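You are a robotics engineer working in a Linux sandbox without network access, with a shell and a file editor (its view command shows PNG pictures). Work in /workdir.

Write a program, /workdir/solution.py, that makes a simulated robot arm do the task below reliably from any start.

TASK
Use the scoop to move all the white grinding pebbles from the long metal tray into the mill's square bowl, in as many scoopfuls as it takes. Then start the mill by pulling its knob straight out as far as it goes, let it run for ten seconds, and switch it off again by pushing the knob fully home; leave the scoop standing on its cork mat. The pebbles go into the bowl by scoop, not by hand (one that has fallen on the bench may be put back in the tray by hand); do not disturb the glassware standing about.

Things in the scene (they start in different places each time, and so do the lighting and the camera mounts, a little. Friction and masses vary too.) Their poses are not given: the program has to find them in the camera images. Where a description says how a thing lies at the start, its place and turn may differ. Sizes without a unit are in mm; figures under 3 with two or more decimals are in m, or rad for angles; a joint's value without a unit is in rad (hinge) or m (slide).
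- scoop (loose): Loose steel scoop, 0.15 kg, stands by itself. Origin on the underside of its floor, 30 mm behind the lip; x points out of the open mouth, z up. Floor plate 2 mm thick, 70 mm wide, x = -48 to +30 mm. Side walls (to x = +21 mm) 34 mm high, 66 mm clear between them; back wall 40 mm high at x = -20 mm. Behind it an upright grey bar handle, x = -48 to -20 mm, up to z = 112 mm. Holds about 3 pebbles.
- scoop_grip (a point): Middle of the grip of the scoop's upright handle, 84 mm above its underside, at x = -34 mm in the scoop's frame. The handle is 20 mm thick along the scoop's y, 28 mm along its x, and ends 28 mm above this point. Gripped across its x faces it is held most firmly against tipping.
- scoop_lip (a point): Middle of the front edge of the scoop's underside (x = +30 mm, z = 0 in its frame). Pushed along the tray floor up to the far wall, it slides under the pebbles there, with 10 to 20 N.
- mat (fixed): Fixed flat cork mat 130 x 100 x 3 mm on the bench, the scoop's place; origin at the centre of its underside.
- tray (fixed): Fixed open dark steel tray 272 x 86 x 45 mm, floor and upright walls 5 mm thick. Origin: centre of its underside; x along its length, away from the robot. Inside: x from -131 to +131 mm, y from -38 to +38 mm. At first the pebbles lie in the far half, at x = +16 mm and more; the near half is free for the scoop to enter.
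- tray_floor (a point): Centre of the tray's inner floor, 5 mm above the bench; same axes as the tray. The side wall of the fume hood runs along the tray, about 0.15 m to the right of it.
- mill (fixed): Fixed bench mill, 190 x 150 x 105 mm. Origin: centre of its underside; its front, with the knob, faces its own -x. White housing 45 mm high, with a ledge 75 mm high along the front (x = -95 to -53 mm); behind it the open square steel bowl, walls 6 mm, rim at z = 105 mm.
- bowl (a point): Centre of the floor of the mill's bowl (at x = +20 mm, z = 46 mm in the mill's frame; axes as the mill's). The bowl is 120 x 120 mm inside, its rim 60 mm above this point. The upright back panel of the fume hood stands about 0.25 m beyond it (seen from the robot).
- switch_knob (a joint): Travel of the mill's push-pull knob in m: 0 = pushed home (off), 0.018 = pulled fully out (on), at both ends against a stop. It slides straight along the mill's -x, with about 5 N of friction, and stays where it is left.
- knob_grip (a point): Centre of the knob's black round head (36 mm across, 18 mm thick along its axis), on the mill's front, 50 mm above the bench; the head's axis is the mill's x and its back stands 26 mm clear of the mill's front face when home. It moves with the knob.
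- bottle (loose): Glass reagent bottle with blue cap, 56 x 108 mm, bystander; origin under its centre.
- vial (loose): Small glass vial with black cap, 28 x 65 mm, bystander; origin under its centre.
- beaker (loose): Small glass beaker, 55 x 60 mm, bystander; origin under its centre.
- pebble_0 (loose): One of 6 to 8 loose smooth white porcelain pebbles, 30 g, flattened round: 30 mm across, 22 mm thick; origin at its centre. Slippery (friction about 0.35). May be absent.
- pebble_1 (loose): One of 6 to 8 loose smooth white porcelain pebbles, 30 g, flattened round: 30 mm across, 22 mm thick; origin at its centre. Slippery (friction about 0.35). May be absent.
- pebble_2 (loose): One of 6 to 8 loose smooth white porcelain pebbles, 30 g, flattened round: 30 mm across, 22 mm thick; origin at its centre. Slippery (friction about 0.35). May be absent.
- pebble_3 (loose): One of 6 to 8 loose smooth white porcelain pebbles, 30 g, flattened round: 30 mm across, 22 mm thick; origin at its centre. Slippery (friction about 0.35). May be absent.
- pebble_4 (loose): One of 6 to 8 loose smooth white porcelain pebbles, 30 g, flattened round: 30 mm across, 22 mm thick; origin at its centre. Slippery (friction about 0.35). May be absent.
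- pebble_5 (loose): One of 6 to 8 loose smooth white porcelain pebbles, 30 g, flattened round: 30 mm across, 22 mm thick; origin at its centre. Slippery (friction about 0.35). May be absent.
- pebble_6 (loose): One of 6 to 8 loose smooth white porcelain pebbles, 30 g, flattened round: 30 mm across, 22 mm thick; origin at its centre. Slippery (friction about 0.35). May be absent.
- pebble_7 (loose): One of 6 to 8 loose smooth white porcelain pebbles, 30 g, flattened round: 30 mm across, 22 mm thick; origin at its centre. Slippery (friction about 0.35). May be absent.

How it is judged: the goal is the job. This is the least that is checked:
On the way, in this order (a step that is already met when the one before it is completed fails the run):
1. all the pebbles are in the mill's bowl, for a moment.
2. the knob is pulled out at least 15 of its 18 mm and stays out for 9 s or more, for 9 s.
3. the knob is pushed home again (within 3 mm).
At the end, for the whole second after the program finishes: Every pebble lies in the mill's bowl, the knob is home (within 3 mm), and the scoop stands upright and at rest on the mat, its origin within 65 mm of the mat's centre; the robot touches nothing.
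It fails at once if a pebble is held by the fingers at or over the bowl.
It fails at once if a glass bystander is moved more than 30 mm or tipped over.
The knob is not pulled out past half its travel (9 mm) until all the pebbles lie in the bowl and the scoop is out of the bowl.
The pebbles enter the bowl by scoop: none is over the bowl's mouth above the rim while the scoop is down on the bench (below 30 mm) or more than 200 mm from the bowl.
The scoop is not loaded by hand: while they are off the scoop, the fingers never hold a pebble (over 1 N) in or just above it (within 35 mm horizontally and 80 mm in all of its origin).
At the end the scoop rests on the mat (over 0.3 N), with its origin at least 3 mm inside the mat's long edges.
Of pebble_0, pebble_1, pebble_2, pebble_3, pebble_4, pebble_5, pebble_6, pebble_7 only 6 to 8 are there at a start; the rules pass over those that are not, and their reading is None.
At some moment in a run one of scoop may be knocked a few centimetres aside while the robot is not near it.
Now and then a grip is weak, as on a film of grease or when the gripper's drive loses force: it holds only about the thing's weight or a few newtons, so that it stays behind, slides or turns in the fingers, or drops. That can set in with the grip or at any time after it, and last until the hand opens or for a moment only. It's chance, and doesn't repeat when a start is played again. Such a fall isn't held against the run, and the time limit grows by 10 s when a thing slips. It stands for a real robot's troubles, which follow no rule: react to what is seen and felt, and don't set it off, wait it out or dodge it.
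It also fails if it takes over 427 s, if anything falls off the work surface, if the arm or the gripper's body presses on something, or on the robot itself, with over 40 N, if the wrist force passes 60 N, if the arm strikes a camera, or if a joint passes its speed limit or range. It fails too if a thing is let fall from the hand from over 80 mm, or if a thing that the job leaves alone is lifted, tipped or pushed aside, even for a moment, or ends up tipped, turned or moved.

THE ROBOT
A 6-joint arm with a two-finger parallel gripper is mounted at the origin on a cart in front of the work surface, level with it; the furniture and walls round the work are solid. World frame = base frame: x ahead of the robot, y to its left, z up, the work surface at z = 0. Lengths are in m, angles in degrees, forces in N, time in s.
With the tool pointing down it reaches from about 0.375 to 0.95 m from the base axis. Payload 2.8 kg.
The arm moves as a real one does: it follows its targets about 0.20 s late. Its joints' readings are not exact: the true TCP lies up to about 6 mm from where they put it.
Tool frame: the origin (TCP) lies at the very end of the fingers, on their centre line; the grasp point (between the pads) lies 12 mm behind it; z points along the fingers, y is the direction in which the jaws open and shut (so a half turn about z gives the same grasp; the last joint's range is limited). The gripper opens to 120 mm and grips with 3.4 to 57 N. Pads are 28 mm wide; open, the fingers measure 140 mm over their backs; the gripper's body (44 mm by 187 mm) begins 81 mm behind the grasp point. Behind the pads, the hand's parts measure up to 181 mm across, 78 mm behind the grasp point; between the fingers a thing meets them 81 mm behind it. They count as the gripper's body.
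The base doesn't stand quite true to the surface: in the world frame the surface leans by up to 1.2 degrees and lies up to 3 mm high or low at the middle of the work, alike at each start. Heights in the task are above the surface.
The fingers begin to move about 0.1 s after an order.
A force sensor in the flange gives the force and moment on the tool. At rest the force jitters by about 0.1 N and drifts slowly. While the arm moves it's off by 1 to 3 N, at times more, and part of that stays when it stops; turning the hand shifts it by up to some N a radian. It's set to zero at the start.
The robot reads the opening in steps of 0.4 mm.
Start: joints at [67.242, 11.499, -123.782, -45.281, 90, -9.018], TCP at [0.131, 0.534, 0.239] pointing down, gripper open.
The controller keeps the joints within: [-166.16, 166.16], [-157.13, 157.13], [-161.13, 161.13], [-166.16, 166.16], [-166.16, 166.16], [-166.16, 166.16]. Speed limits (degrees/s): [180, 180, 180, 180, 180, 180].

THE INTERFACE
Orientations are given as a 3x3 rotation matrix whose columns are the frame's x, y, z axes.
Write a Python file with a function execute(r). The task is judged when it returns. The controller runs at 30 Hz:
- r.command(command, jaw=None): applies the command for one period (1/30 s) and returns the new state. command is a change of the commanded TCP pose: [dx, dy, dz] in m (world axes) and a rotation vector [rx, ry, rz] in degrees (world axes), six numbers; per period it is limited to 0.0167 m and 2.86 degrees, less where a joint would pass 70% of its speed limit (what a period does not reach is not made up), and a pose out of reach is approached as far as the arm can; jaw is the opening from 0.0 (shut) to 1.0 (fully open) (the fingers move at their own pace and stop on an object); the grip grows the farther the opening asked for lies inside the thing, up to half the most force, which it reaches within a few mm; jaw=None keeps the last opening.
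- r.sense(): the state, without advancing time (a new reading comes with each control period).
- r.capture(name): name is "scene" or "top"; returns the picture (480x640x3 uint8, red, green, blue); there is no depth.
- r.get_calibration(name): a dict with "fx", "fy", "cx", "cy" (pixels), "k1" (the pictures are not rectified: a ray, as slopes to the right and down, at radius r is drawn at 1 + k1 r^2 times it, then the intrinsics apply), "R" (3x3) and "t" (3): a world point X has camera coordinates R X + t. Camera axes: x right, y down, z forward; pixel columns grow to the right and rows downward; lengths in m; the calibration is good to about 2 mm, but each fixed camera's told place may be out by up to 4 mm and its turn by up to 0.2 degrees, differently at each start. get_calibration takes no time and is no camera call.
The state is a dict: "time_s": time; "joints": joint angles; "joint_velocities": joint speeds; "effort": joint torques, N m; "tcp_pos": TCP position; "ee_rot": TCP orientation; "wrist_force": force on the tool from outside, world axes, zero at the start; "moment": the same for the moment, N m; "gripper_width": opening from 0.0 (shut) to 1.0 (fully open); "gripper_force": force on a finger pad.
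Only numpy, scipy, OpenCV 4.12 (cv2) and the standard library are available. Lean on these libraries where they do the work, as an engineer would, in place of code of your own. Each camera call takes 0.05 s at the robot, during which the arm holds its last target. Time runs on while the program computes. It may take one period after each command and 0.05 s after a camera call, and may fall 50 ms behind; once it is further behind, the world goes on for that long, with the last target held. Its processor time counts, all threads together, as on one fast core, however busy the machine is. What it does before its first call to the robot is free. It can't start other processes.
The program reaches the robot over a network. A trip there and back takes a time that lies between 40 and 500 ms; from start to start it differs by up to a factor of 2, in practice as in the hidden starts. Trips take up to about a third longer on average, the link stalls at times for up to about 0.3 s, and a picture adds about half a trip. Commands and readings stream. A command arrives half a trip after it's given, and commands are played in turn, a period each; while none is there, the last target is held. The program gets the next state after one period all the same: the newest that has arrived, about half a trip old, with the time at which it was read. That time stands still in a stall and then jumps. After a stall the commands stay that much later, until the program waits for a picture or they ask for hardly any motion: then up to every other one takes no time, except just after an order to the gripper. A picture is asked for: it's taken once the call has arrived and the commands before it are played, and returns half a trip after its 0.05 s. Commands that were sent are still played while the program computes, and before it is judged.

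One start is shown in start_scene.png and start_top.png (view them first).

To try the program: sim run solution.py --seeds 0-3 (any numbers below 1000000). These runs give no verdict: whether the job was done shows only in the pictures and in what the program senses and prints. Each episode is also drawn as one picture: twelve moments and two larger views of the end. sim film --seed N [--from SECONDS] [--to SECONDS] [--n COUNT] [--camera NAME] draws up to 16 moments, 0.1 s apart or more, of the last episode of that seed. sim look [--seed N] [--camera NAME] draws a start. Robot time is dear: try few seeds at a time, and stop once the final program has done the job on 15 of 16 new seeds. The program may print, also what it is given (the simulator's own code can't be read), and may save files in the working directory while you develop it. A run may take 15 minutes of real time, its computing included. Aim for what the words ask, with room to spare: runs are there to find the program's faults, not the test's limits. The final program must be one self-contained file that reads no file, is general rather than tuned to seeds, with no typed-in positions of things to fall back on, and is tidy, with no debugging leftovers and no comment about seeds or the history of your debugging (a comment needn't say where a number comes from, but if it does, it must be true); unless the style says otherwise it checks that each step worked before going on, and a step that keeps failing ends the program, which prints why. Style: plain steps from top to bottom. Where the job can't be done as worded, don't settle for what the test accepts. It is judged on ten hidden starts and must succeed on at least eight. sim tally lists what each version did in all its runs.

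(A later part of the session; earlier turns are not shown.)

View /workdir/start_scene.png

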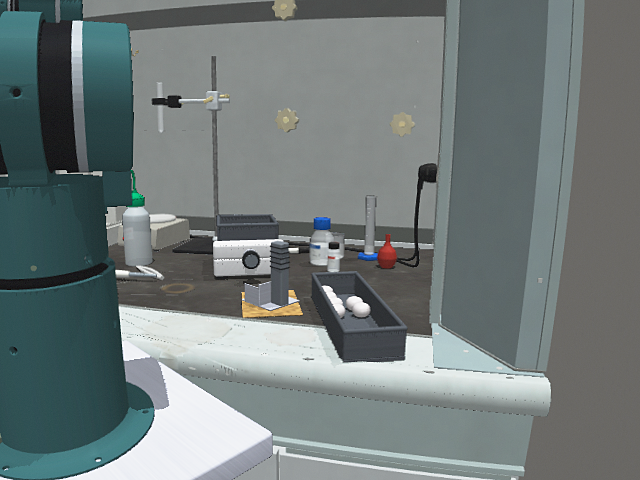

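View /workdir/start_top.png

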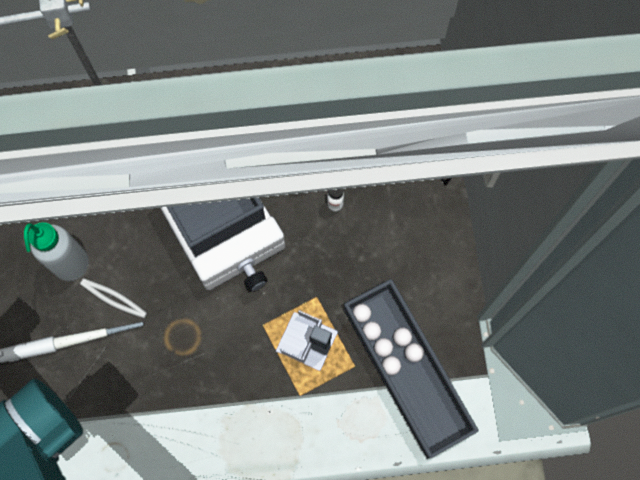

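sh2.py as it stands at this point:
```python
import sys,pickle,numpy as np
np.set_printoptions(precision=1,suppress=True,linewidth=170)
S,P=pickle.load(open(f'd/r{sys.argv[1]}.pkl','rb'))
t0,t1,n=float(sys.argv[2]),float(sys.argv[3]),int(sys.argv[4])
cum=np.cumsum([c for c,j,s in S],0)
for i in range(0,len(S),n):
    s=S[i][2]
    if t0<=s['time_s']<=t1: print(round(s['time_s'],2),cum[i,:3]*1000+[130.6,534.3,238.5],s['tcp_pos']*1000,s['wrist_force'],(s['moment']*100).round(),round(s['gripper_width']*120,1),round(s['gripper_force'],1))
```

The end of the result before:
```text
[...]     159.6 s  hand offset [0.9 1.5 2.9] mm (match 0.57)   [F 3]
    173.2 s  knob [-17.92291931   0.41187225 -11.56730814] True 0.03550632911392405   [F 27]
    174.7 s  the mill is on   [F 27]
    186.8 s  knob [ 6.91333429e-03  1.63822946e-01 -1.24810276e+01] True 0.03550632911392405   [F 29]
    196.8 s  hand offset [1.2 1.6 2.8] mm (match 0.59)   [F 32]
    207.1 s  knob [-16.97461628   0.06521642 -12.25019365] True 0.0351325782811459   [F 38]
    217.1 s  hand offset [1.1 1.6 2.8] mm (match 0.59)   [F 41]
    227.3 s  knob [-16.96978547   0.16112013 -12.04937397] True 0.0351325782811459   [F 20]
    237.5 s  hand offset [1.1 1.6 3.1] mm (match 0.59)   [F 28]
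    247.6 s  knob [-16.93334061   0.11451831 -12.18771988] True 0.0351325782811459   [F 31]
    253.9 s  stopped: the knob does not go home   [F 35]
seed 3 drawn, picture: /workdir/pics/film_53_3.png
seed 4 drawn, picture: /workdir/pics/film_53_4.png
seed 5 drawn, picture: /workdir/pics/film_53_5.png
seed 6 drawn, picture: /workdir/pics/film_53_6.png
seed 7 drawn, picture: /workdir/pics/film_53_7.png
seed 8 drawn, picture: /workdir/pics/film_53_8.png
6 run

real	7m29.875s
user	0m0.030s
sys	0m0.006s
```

```bash
cd /workdir; python3 sh2.py 70f401 124 138 8; python3 sh2.py 3ae1e7 134 141 8; python3 -c "
import pickle,cv2,numpy as np
o=[]
for k in ('70f401','3ae1e7'):
  S,P=pickle.load(open(f'd/r{k}.pkl','rb'))
  o.append(np.hstack([cv2.resize(p[1][200:400,150:400],None,fx=2.4,fy=2.4,interpolation=cv2.INTER_CUBIC) if p[0]=='top' else cv2.resize(p[1][150:350,120:370],None,fx=2.4,fy=2.4,interpolation=cv2.INTER_CUBIC) for p in P[-3:]]))
cv2.imwrite('a.png',np.vstack(o)[...,::-1])"
```

View /workdir/a.png

```text
124.96 [430.4 234.4 135.9] [430.4 234.3 136.3] [0.9 0.4 0.6] [ 1. -3. -1.] 120.0 0.0
125.24 [430.6 234.7 125.2] [430.4 234.3 136.3] [0.9 0.  0.7] [ 1. -3.  0.] 102.4 0.0
125.52 [430.7 234.8 119.5] [431.8 234.8 131.2] [0.7 0.8 0.5] [ 4. -5. -2.] 64.3 0.0
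125.78 [430.7 234.8 119.5] [433.2 235.3 122. ] [ 1.5 -0.2  0.6] [-1. -7.  1.] 63.9 0.0
126.03 [430.7 234.8 119.5] [431.7 234.8 120.1] [ 1.5 -0.6  0.5] [-4. -7.  3.] 63.9 0.0
126.32 [430.7 234.8 119.5] [431.1 234.6 119.7] [ 1.7 -0.2  0.6] [ -0. -10.  -0.] 63.9 0.0
126.58 [430.7 234.8 119.5] [430.9 234.5 119.5] [2.  0.  0.4] [  0. -12.   0.] 63.9 0.0
126.85 [430.7 234.8 116.7] [430.9 234.5 119.5] [2.  0.2 0.1] [  0. -13.  -1.] 63.9 0.0
127.12 [430.7 234.8 113.5] [430.9 234.5 118.1] [ 0.8 -0.1  0.5] [ 1. -5. -1.] 63.9 0.0
127.38 [430.7 234.8 110.3] [430.9 234.5 114.9] [1.2 0.2 0.3] [ 1. -6. -0.] 63.9 0.0
127.64 [430.7 234.8 107.1] [430.9 234.5 111.9] [ 1.6 -0.8  0.5] [-5. -6.  3.] 63.9 0.0
127.92 [430.7 234.8 105.5] [430.9 234.5 108.6] [1.1 0.5 1.2] [-1. -4.  1.] 63.9 0.0
128.18 [430.7 234.8 105.5] [430.8 234.4 105.8] [ 0.9 -0.3  0.7] [-3. -5.  1.] 63.9 0.0
128.45 [430.7 234.8 105.5] [430.9 234.5 105.6] [0.9 0.  0.6] [-2. -6.  1.] 63.9 0.0
128.72 [430.7 234.8 105.5] [430.7 234.8 105.5] [ 1.2 -0.1  0.5] [-2. -7.  1.] 63.9 0.0
128.97 [430.7 234.8 102.3] [430.7 234.9 105.5] [ 1.3 -0.3  0.3] [-2. -8.  1.] 63.9 0.0
129.25 [430.7 234.8  90.5] [430.9 235.  104.6] [0.6 0.1 0.7] [-1. -3.  1.] 63.9 0.0
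129.52 [430.7 234.8  77.1] [430.5 234.9  96. ] [0.3 0.  1.4] [-1.  2.  1.] 63.9 0.0
129.78 [430.7 234.8  63.9] [430.5 234.9  83.1] [1.7 0.3 0.5] [ -1. -11.  -0.] 63.9 0.0
130.05 [430.7 234.8  56. ] [429.8 234.6  69.5] [ 1.1 -0.3  0.2] [-2. -5.  2.] 63.9 0.0
130.32 [430.7 234.8  55.5] [428.3 234.1  57.9] [1.3 0.  1.4] [ 0. -3.  1.] 63.9 0.0
130.57 [430.7 234.8  55.5] [429.9 234.6  55.6] [ 0.7 -0.5  0.4] [-2. -4.  2.] 63.9 0.0
130.84 [430.7 234.8  55.5] [430.5 234.9  55.5] [1.1 0.2 0.6] [-2. -6.  1.] 63.9 0.0
131.1 [430.7 234.8  55.5] [430.6 234.9  55.5] [1.3 0.3 0.6] [ 0. -5. -0.] 63.9 0.0
131.37 [430.7 234.8  55.5] [430.6 234.9  55.5] [0.7 0.2 0.3] [ 0. -5. -0.] 62.8 0.0
131.65 [430.7 234.8  55.5] [431.3 234.3  55.8] [ 1.3 -4.   5.7] [-55.  27.   7.] 28.8 27.0
131.92 [430.7 234.8  55.5] [431.3 234.3  55.8] [ 1.9 -4.3  4.1] [-74.  12.   5.] 28.8 26.9
132.17 [430.7 234.8  55.5] [431.3 234.3  55.8] [ 2.  -5.2  4.4] [-91.   6.   6.] 28.8 26.8
132.44 [430.7 234.8  55.5] [431.3 234.3  55.8] [ 2.2 -5.1  4.1] [-90.   6.   6.] 28.8 26.8
132.72 [430.7 234.8  56.9] [431.3 234.3  55.8] [ 2.5 -5.2  3.7] [-90.   5.   6.] 28.8 26.8
132.98 [430.7 234.8  67.1] [431.3 234.3  55.8] [ 2.1 -5.3  4. ] [-91.   5.   6.] 28.8 26.8
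133.25 [430.7 234.8  80.4] [429.7 235.1  58.6] [ 0.4 -2.  -3. ] [-36.  11.   5.] 28.0 27.5
133.51 [430.7 234.8  89.6] [429.8 236.2  72.2] [-6.5 -1.6 -3.4] [-46. 173.  19.] 28.0 28.1
133.64 [430.7 234.8  90.5] [429.9 236.2  78.9] [-5.7 -1.  -2.8] [-40. 156.  16.] 28.0 28.1
134.04 [430.7 234.8  90.5] [426.2 234.   84.7] [  5.7   2.1 -37.4] [  20. -104.   -3.] 28.0 28.5
134.32 [430.7 234.8  90.5] [425.7 233.6  84.8] [  6.5   1.8 -38.6] [  10. -116.   -4.] 28.0 28.5
134.58 [430.7 234.8  90.5] [425.7 233.6  84.8] [  6.3   1.8 -39.2] [   8. -119.   -4.] 28.0 28.5
134.85 [432.  235.1  91.9] [425.7 233.6  84.8] [  6.7   2.  -38.7] [   9. -117.   -3.] 28.0 28.5
135.1 [435.4 236.   95.8] [425.6 233.5  84.8] [  6.9   1.4 -40.5] [   5. -121.   -3.] 28.0 28.5
135.38 [435.7 236.1  96.2] [425.2 233.4  85.4] [  6.4   2.5 -47.2] [  17. -108.   -4.] 28.0 28.5
135.64 [435.7 236.1  96.2] [425.5 233.6  86.1] [  6.4   2.1 -47.6] [  24. -104.   -2.] 28.0 28.5
135.92 [435.7 236.1  96.2] [425.4 233.6  86.1] [  6.6   1.9 -47.9] [  23. -105.   -1.] 28.0 28.5
136.18 [435.7 236.1  96.2] [425.4 233.6  86.1] [  6.5   2.3 -48. ] [  23. -105.   -1.] 28.0 28.5
136.45 [437.6 236.5  97.7] [425.4 233.6  86.1] [  6.4   2.  -47.8] [  24. -105.   -2.] 28.0 28.5
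136.72 [440.8 237.3 100.5] [425.4 233.5  86.1] [  6.7   1.9 -48.6] [  22. -106.   -2.] 28.0 28.5
136.97 [441.  237.3 100.6] [426.2 234.2  87.2] [  4.8   3.1 -49.1] [ 51. -74.  -1.] 28.0 28.5
137.25 [441.  237.3 100.6] [426.2 234.2  87.2] [  4.2   3.1 -51.9] [ 47. -58.  -0.] 28.0 28.5
137.51 [441.  237.3 100.6] [426.2 234.2  87.3] [  4.4   2.9 -52.1] [ 44. -56.  -1.] 28.0 28.5
134.94 [389.1 234.5 132.4] [389.1 234.6 136.4] [-1.   0.9  0.3] [ 3.  4. -2.] 120.0 0.0
135.2 [389.1 234.2 120.8] [389.1 234.6 136.4] [-0.7  0.7  0.2] [ 3.  2. -1.] 95.7 0.0
135.48 [389.1 234.2 119.9] [390.8 235.3 132. ] [-0.9  0.2  1.2] [ 1.  4. -2.] 64.3 0.0
135.72 [389.1 234.2 119.9] [391.  234.8 122.6] [-0.5  0.4 -0.1] [-0.  3. -2.] 63.9 0.0
136.01 [389.1 234.2 119.9] [389.7 234.3 120.4] [-0.6 -0.2  1. ] [-1.  1. -2.] 63.9 0.0
136.27 [389.1 234.2 119.9] [389.3 234.2 120.1] [-0.4  0.6  0.5] [ 0.  1. -0.] 63.9 0.0
136.53 [389.1 234.2 118.7] [389.2 234.1 120. ] [-0.7  0.2  0.5] [ 1.  1. -2.] 63.9 0.0
136.81 [389.1 234.2 115.5] [389.1 234.1 120. ] [-0.9 -0.   0.5] [-0.  1. -2.] 63.9 0.0
137.06 [389.1 234.2 112.3] [389.2 234.1 118.5] [-0.8  0.3  0.4] [ 2.  4. -4.] 63.9 0.0
137.32 [389.1 234.2 109.1] [389.1 234.1 115.4] [-0.1  0.   1.4] [-0. -1. -0.] 63.9 0.0
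137.6 [389.1 234.2 106. ] [389.2 234.1 112.2] [-0.3  0.7  0.1] [ 1.  2. -2.] 63.9 0.0
137.88 [389.1 234.2 105.9] [389.2 234.1 109. ] [-0.5  0.6  0.7] [ 3.  1. -0.] 63.9 0.0
138.14 [389.1 234.2 105.9] [389.  234.1 106.3] [0.2 0.5 0.8] [ 0. -0.  1.] 63.9 0.0
138.38 [389.1 234.2 105.9] [389.1 234.1 106. ] [-0.1 -0.2  1.2] [-1. -0. -0.] 63.9 0.0
138.68 [389.1 234.2 105.4] [389.1 234.1 106. ] [-0.2  0.2  1.3] [-0.  1. -1.] 63.9 0.0
138.94 [389.1 234.2  97.5] [389.1 234.1 105.9] [-0.3 -0.1  0.8] [-1. -0. -1.] 63.9 0.0
139.2 [389.1 234.2  84.3] [389.3 234.2 105.1] [-0.5  0.4  0.9] [ 1. -0. -1.] 63.9 0.0
139.46 [389.1 234.2  70.9] [389.3 234.2  97.7] [-1.   0.   1.2] [ 1.  3. -1.] 63.9 0.0
139.74 [389.1 234.2  59.1] [389.1 234.1  84. ] [0.  0.4 1. ] [ 1. -1.  2.] 63.9 0.0
140.01 [389.1 234.2  55.9] [388.4 233.8  70.5] [-0.7 -0.3  0.6] [ 1.  2. -2.] 63.9 0.0
```

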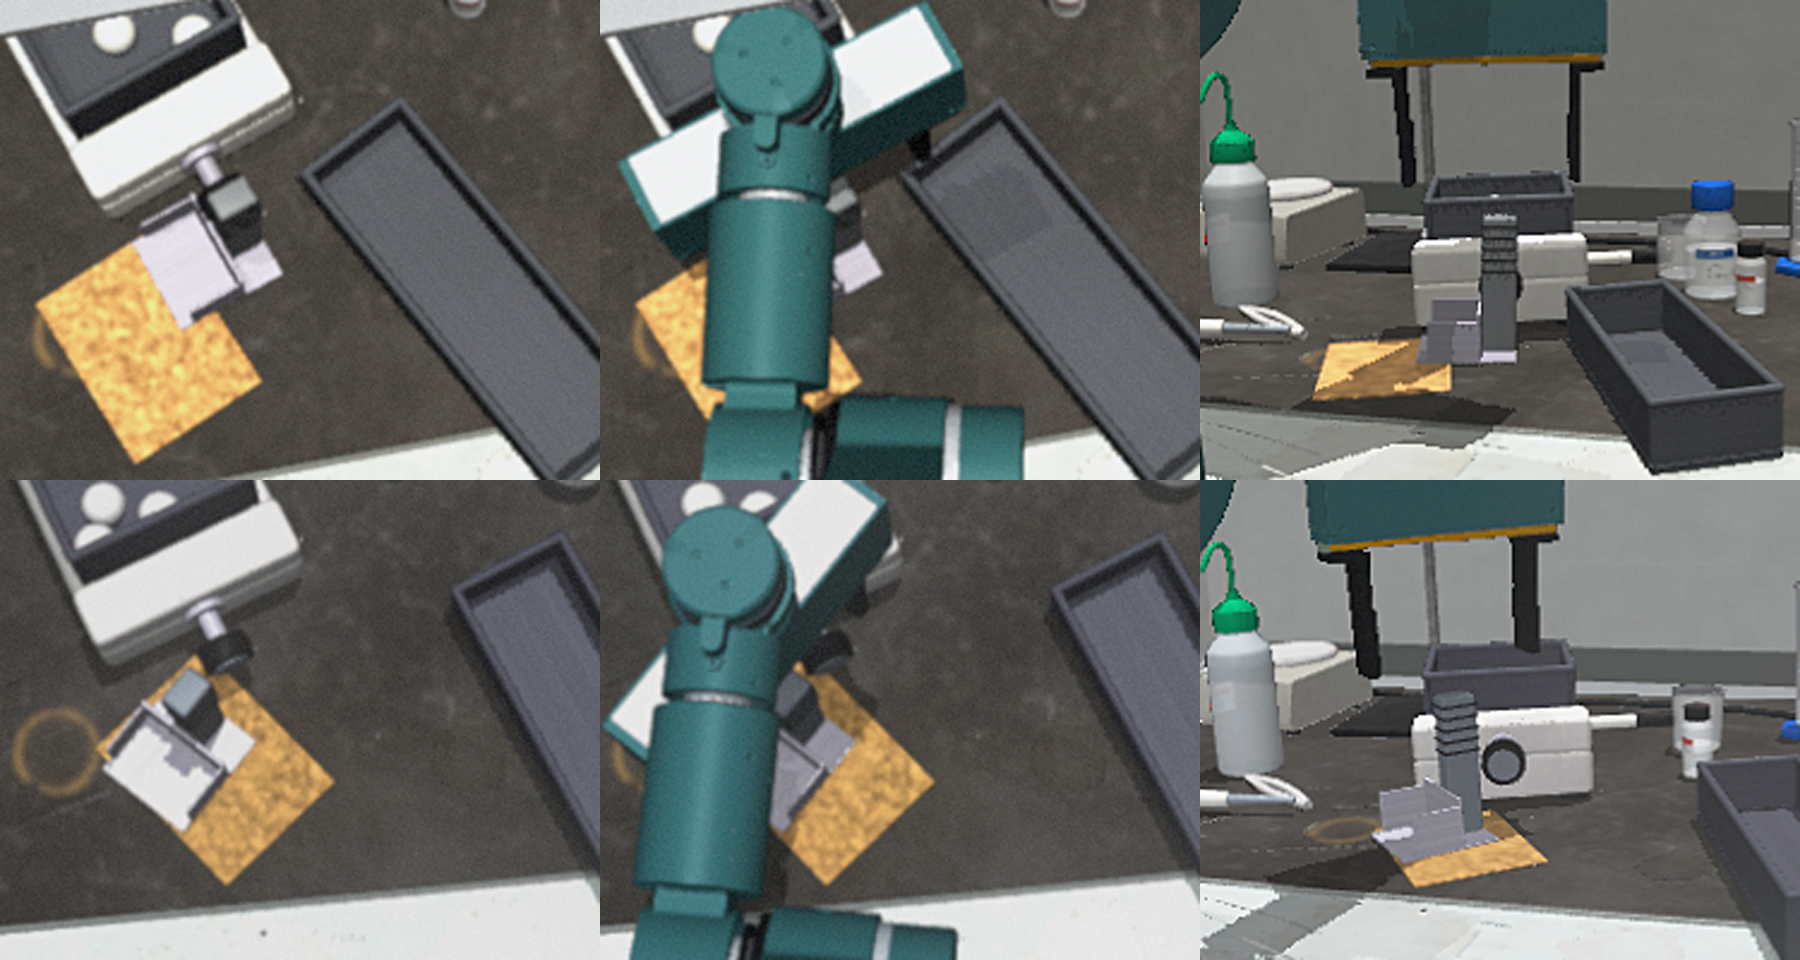

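```bash
cd /workdir; python3 sh2.py dae595 19.5 23 3;python3 sh2.py dae595 23 34 15; sim film --seed 7 --from 19 --to 36 --n 16
```

View /workdir/pics/film_53_7.png

```text
19.77 [386.8 152.7  90.8] [386.7 152.7  90.7] [-1.  -2.3 -2.2] [-8.  4. -2.] 28.0 28.4
19.88 [386.8 152.7  91.4] [386.7 152.8  90.7] [-1.  -2.1 -1.9] [-9.  4. -2.] 28.0 28.4
19.98 [386.8 152.7  94.3] [386.7 152.8  90.7] [-1.  -2.5 -1.8] [-8.  4. -3.] 28.0 28.4
20.08 [386.8 152.7 101. ] [386.7 152.8  90.8] [-0.8 -2.4 -1.7] [-8.  4. -3.] 28.0 28.4
20.18 [386.8 152.7 111.2] [386.8 152.8  90.9] [-0.4 -2.3 -1.8] [-8.  4. -2.] 28.0 28.4
20.28 [386.8 152.7 123.1] [386.4 152.7  91.2] [-0.1 -2.2 -2. ] [-7.  5. -3.] 28.0 28.4
20.39 [386.8 152.7 135.2] [386.2 152.6  93.9] [-1.1 -2.2 -1.4] [-9.  4. -3.] 28.0 28.4
20.47 [386.8 152.7 147.3] [386.  152.6  97.2] [-0.7 -1.9 -1.2] [-8.  2. -2.] 28.0 28.4
20.57 [386.8 152.7 159.4] [385.1 152.4 105.1] [-0.8 -3.2 -1.5] [-9.  1. -2.] 28.0 28.4
20.69 [386.8 152.7 167.3] [383.1 152.1 116.3] [-0.9 -2.6 -2. ] [-6. -4. -3.] 28.0 28.5
20.77 [386.8 152.7 167.3] [381.4 151.9 125. ] [-1.4 -2.4 -1.2] [-6.  8. -2.] 28.0 28.5
20.87 [386.8 152.7 167.3] [381.8 152.  136. ] [-0.8 -2.6 -0.9] [-8.  2. -3.] 28.0 28.5
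20.96 [386.8 152.7 167.3] [381.7 151.9 146.8] [-0.8 -2.  -0.9] [-6.  3. -2.] 28.0 28.5
21.08 [386.8 152.7 167.3] [382.6 152.1 159.9] [-0.8 -2.  -0.5] [-7.  1. -2.] 28.0 28.5
21.18 [386.8 152.7 167.3] [382.6 152.1 163.6] [-0.9 -2.4 -0.5] [-9.  6. -2.] 28.0 28.5
21.27 [386.8 152.7 167.3] [383.9 152.3 165.1] [-1.4 -2.4 -1.2] [-7.  3. -2.] 28.0 28.5
21.39 [386.8 152.7 167.3] [384.9 152.5 165.9] [-1.  -2.4 -1.2] [-8.  3. -3.] 28.0 28.5
21.48 [386.8 152.7 167.3] [385.5 152.5 166.2] [-1.2 -2.2 -1. ] [-6.  3. -3.] 28.0 28.5
21.56 [386.8 152.7 167.3] [385.9 152.6 166.5] [-1.1 -1.9 -1.3] [-6.  4. -3.] 28.0 28.5
21.68 [386.8 152.7 167.3] [386.2 152.7 166.8] [-1.  -2.1 -1.4] [-8.  6. -3.] 28.0 28.5
21.79 [386.8 152.7 167.3] [386.5 152.7 167.1] [-0.9 -2.2 -1.4] [-5.  4. -3.] 28.0 28.5
21.88 [386.8 152.7 167.3] [386.6 152.7 167.1] [-0.9 -2.1 -1.4] [-7.  4. -2.] 28.0 28.5
21.98 [386.8 152.7 167.3] [386.6 152.7 167.2] [-0.9 -2.  -1.5] [-8.  4. -3.] 28.0 28.5
22.08 [386.8 152.7 167.3] [386.7 152.7 167.2] [-0.6 -2.2 -1.4] [-8.  4. -2.] 28.0 28.5
22.18 [386.8 152.7 167.5] [386.8 152.6 167.3] [-1.2 -2.1 -1.7] [-9.  5. -2.] 28.0 28.5
22.29 [386.8 152.7 169.5] [386.8 152.6 167.3] [-1.  -2.3 -1.4] [-8.  4. -2.] 28.0 28.5
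22.36 [386.8 152.7 174.4] [386.8 152.6 167.3] [-0.9 -2.1 -1.6] [-8.  6. -3.] 28.0 28.5
22.48 [386.8 152.7 180.7] [386.8 152.6 167.3] [-1.  -2.1 -1.5] [-7.  5. -3.] 28.0 28.5
22.55 [386.8 152.7 185.5] [386.6 152.6 167.3] [-0.9 -2.  -1.1] [-8.  4. -1.] 28.0 28.5
22.68 [386.8 152.7 187.5] [386.5 152.5 169.1] [-0.6 -2.  -1.7] [-6.  2. -1.] 28.0 28.5
22.78 [386.8 152.7 187.7] [386.6 152.6 173. ] [-0.6 -1.9 -1.5] [-8.  5. -3.] 28.0 28.5
22.88 [386.8 152.7 187.7] [386.8 152.6 178.3] [-1.5 -1.8 -0.9] [-7.  5. -3.] 28.0 28.5
22.98 [386.8 152.7 187.8] [387.2 152.7 183.4] [-1.6 -2.6 -0.9] [-7.  4. -2.] 28.0 28.5
23.08 [387.  152.8 187.8] [387.1 152.7 186.3] [-1.3 -2.7 -1.2] [-10.   4.  -4.] 28.0 28.5
23.58 [391.7 152.4 188.5] [387.2 152.1 187.5] [-0.8 -2.  -0.9] [-9.  4. -2.] 28.0 28.5
24.09 [399.8 150.3 189.1] [393.8 151.5 190.3] [-0.3 -2.1 -0.9] [-14.   2.  -1.] 28.0 28.5
24.58 [409.5 148.5 189.4] [401.2 149.2 190.6] [-0.8 -1.2 -2. ] [-20.  -4.   1.] 28.0 28.5
25.09 [410.1 148.6 187.7] [410.7 147.6 192.5] [-0.4 -1.4 -0.7] [-22. -14.   2.] 28.0 28.5
25.57 [407.8 151.2 148.8] [414.2 147.8 187. ] [ 1.6 -1.5  1.2] [-18. -28.  -3.] 28.0 28.5
26.07 [404.8 154.6 101.8] [411.5 150.2 146.1] [-0.2 -1.3 -1. ] [-15. -10.   1.] 28.0 28.5
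26.58 [403.6 156.   82.7] [409.1 154.   98.3] [ 0.3 -1.4 -0.7] [-7. -5. -0.] 28.0 28.5
27.09 [403.6 156.   82.7] [404.9 155.9  83.3] [ 0.3 -1.2 -0.6] [-4. -2. -0.] 28.0 28.5
27.59 [403.6 156.   82.7] [403.7 156.   82.8] [ 0.6 -1.2 -1.1] [-5. -1. -1.] 28.0 28.5
28.08 [403.6 156.   73.9] [403.7 156.   82.2] [-0.  -1.7 -0.7] [-5. -4. -1.] 28.0 28.5
28.57 [403.6 156.   63.9] [403.  155.9  73.8] [-0.1 -0.2 -0.3] [-3. -2. -2.] 28.0 28.5
29.06 [403.6 156.   63.7] [401.6 155.7  64. ] [ 0.6 -0.4 -0.6] [-3. -2. -1.] 28.0 28.5
29.57 [403.6 156.   63.4] [403.5 156.   63.8] [-0.1 -1.  -0.9] [-3. -1.  0.] 28.0 28.5
30.09 [403.6 156.   60.9] [403.5 156.   63.1] [-0.1 -0.4 -0.4] [-2.  0.  0.] 28.0 28.5
30.57 [403.8 156.1  59.8] [404.5 156.4  61.6] [-2.2 -1.8 10.2] [  2. 110.  12.] 28.0 28.6
31.08 [404.3 156.2  61.7] [404.9 156.2  60.5] [ 0.5 -1.8 -1.3] [-10.  -1.  -1.] 31.0 0.0
31.58 [404.3 156.2  61.7] [404.8 156.2  61.7] [-0.3 -1.   0.1] [-2.  1.  0.] 63.9 0.0
32.07 [404.3 156.2  61.7] [404.8 156.2  61.9] [-0.4 -0.8  0.7] [-1.  2. -0.] 63.9 0.0
32.59 [404.3 156.2  82.1] [404.7 156.2  61.9] [-0.  -0.8  0.5] [-1.  1.  0.] 63.9 0.0
33.09 [404.3 156.2 142.4] [405.5 156.3  89.2] [-0.2 -0.7  0.1] [-3.  1. -0.] 63.9 0.0
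33.58 [404.3 156.2 186.1] [400.3 155.5 145.6] [ 0.2 -0.8  0.3] [-2. -1. -1.] 63.9 0.0
picture: /workdir/pics/part_1_7.png
```

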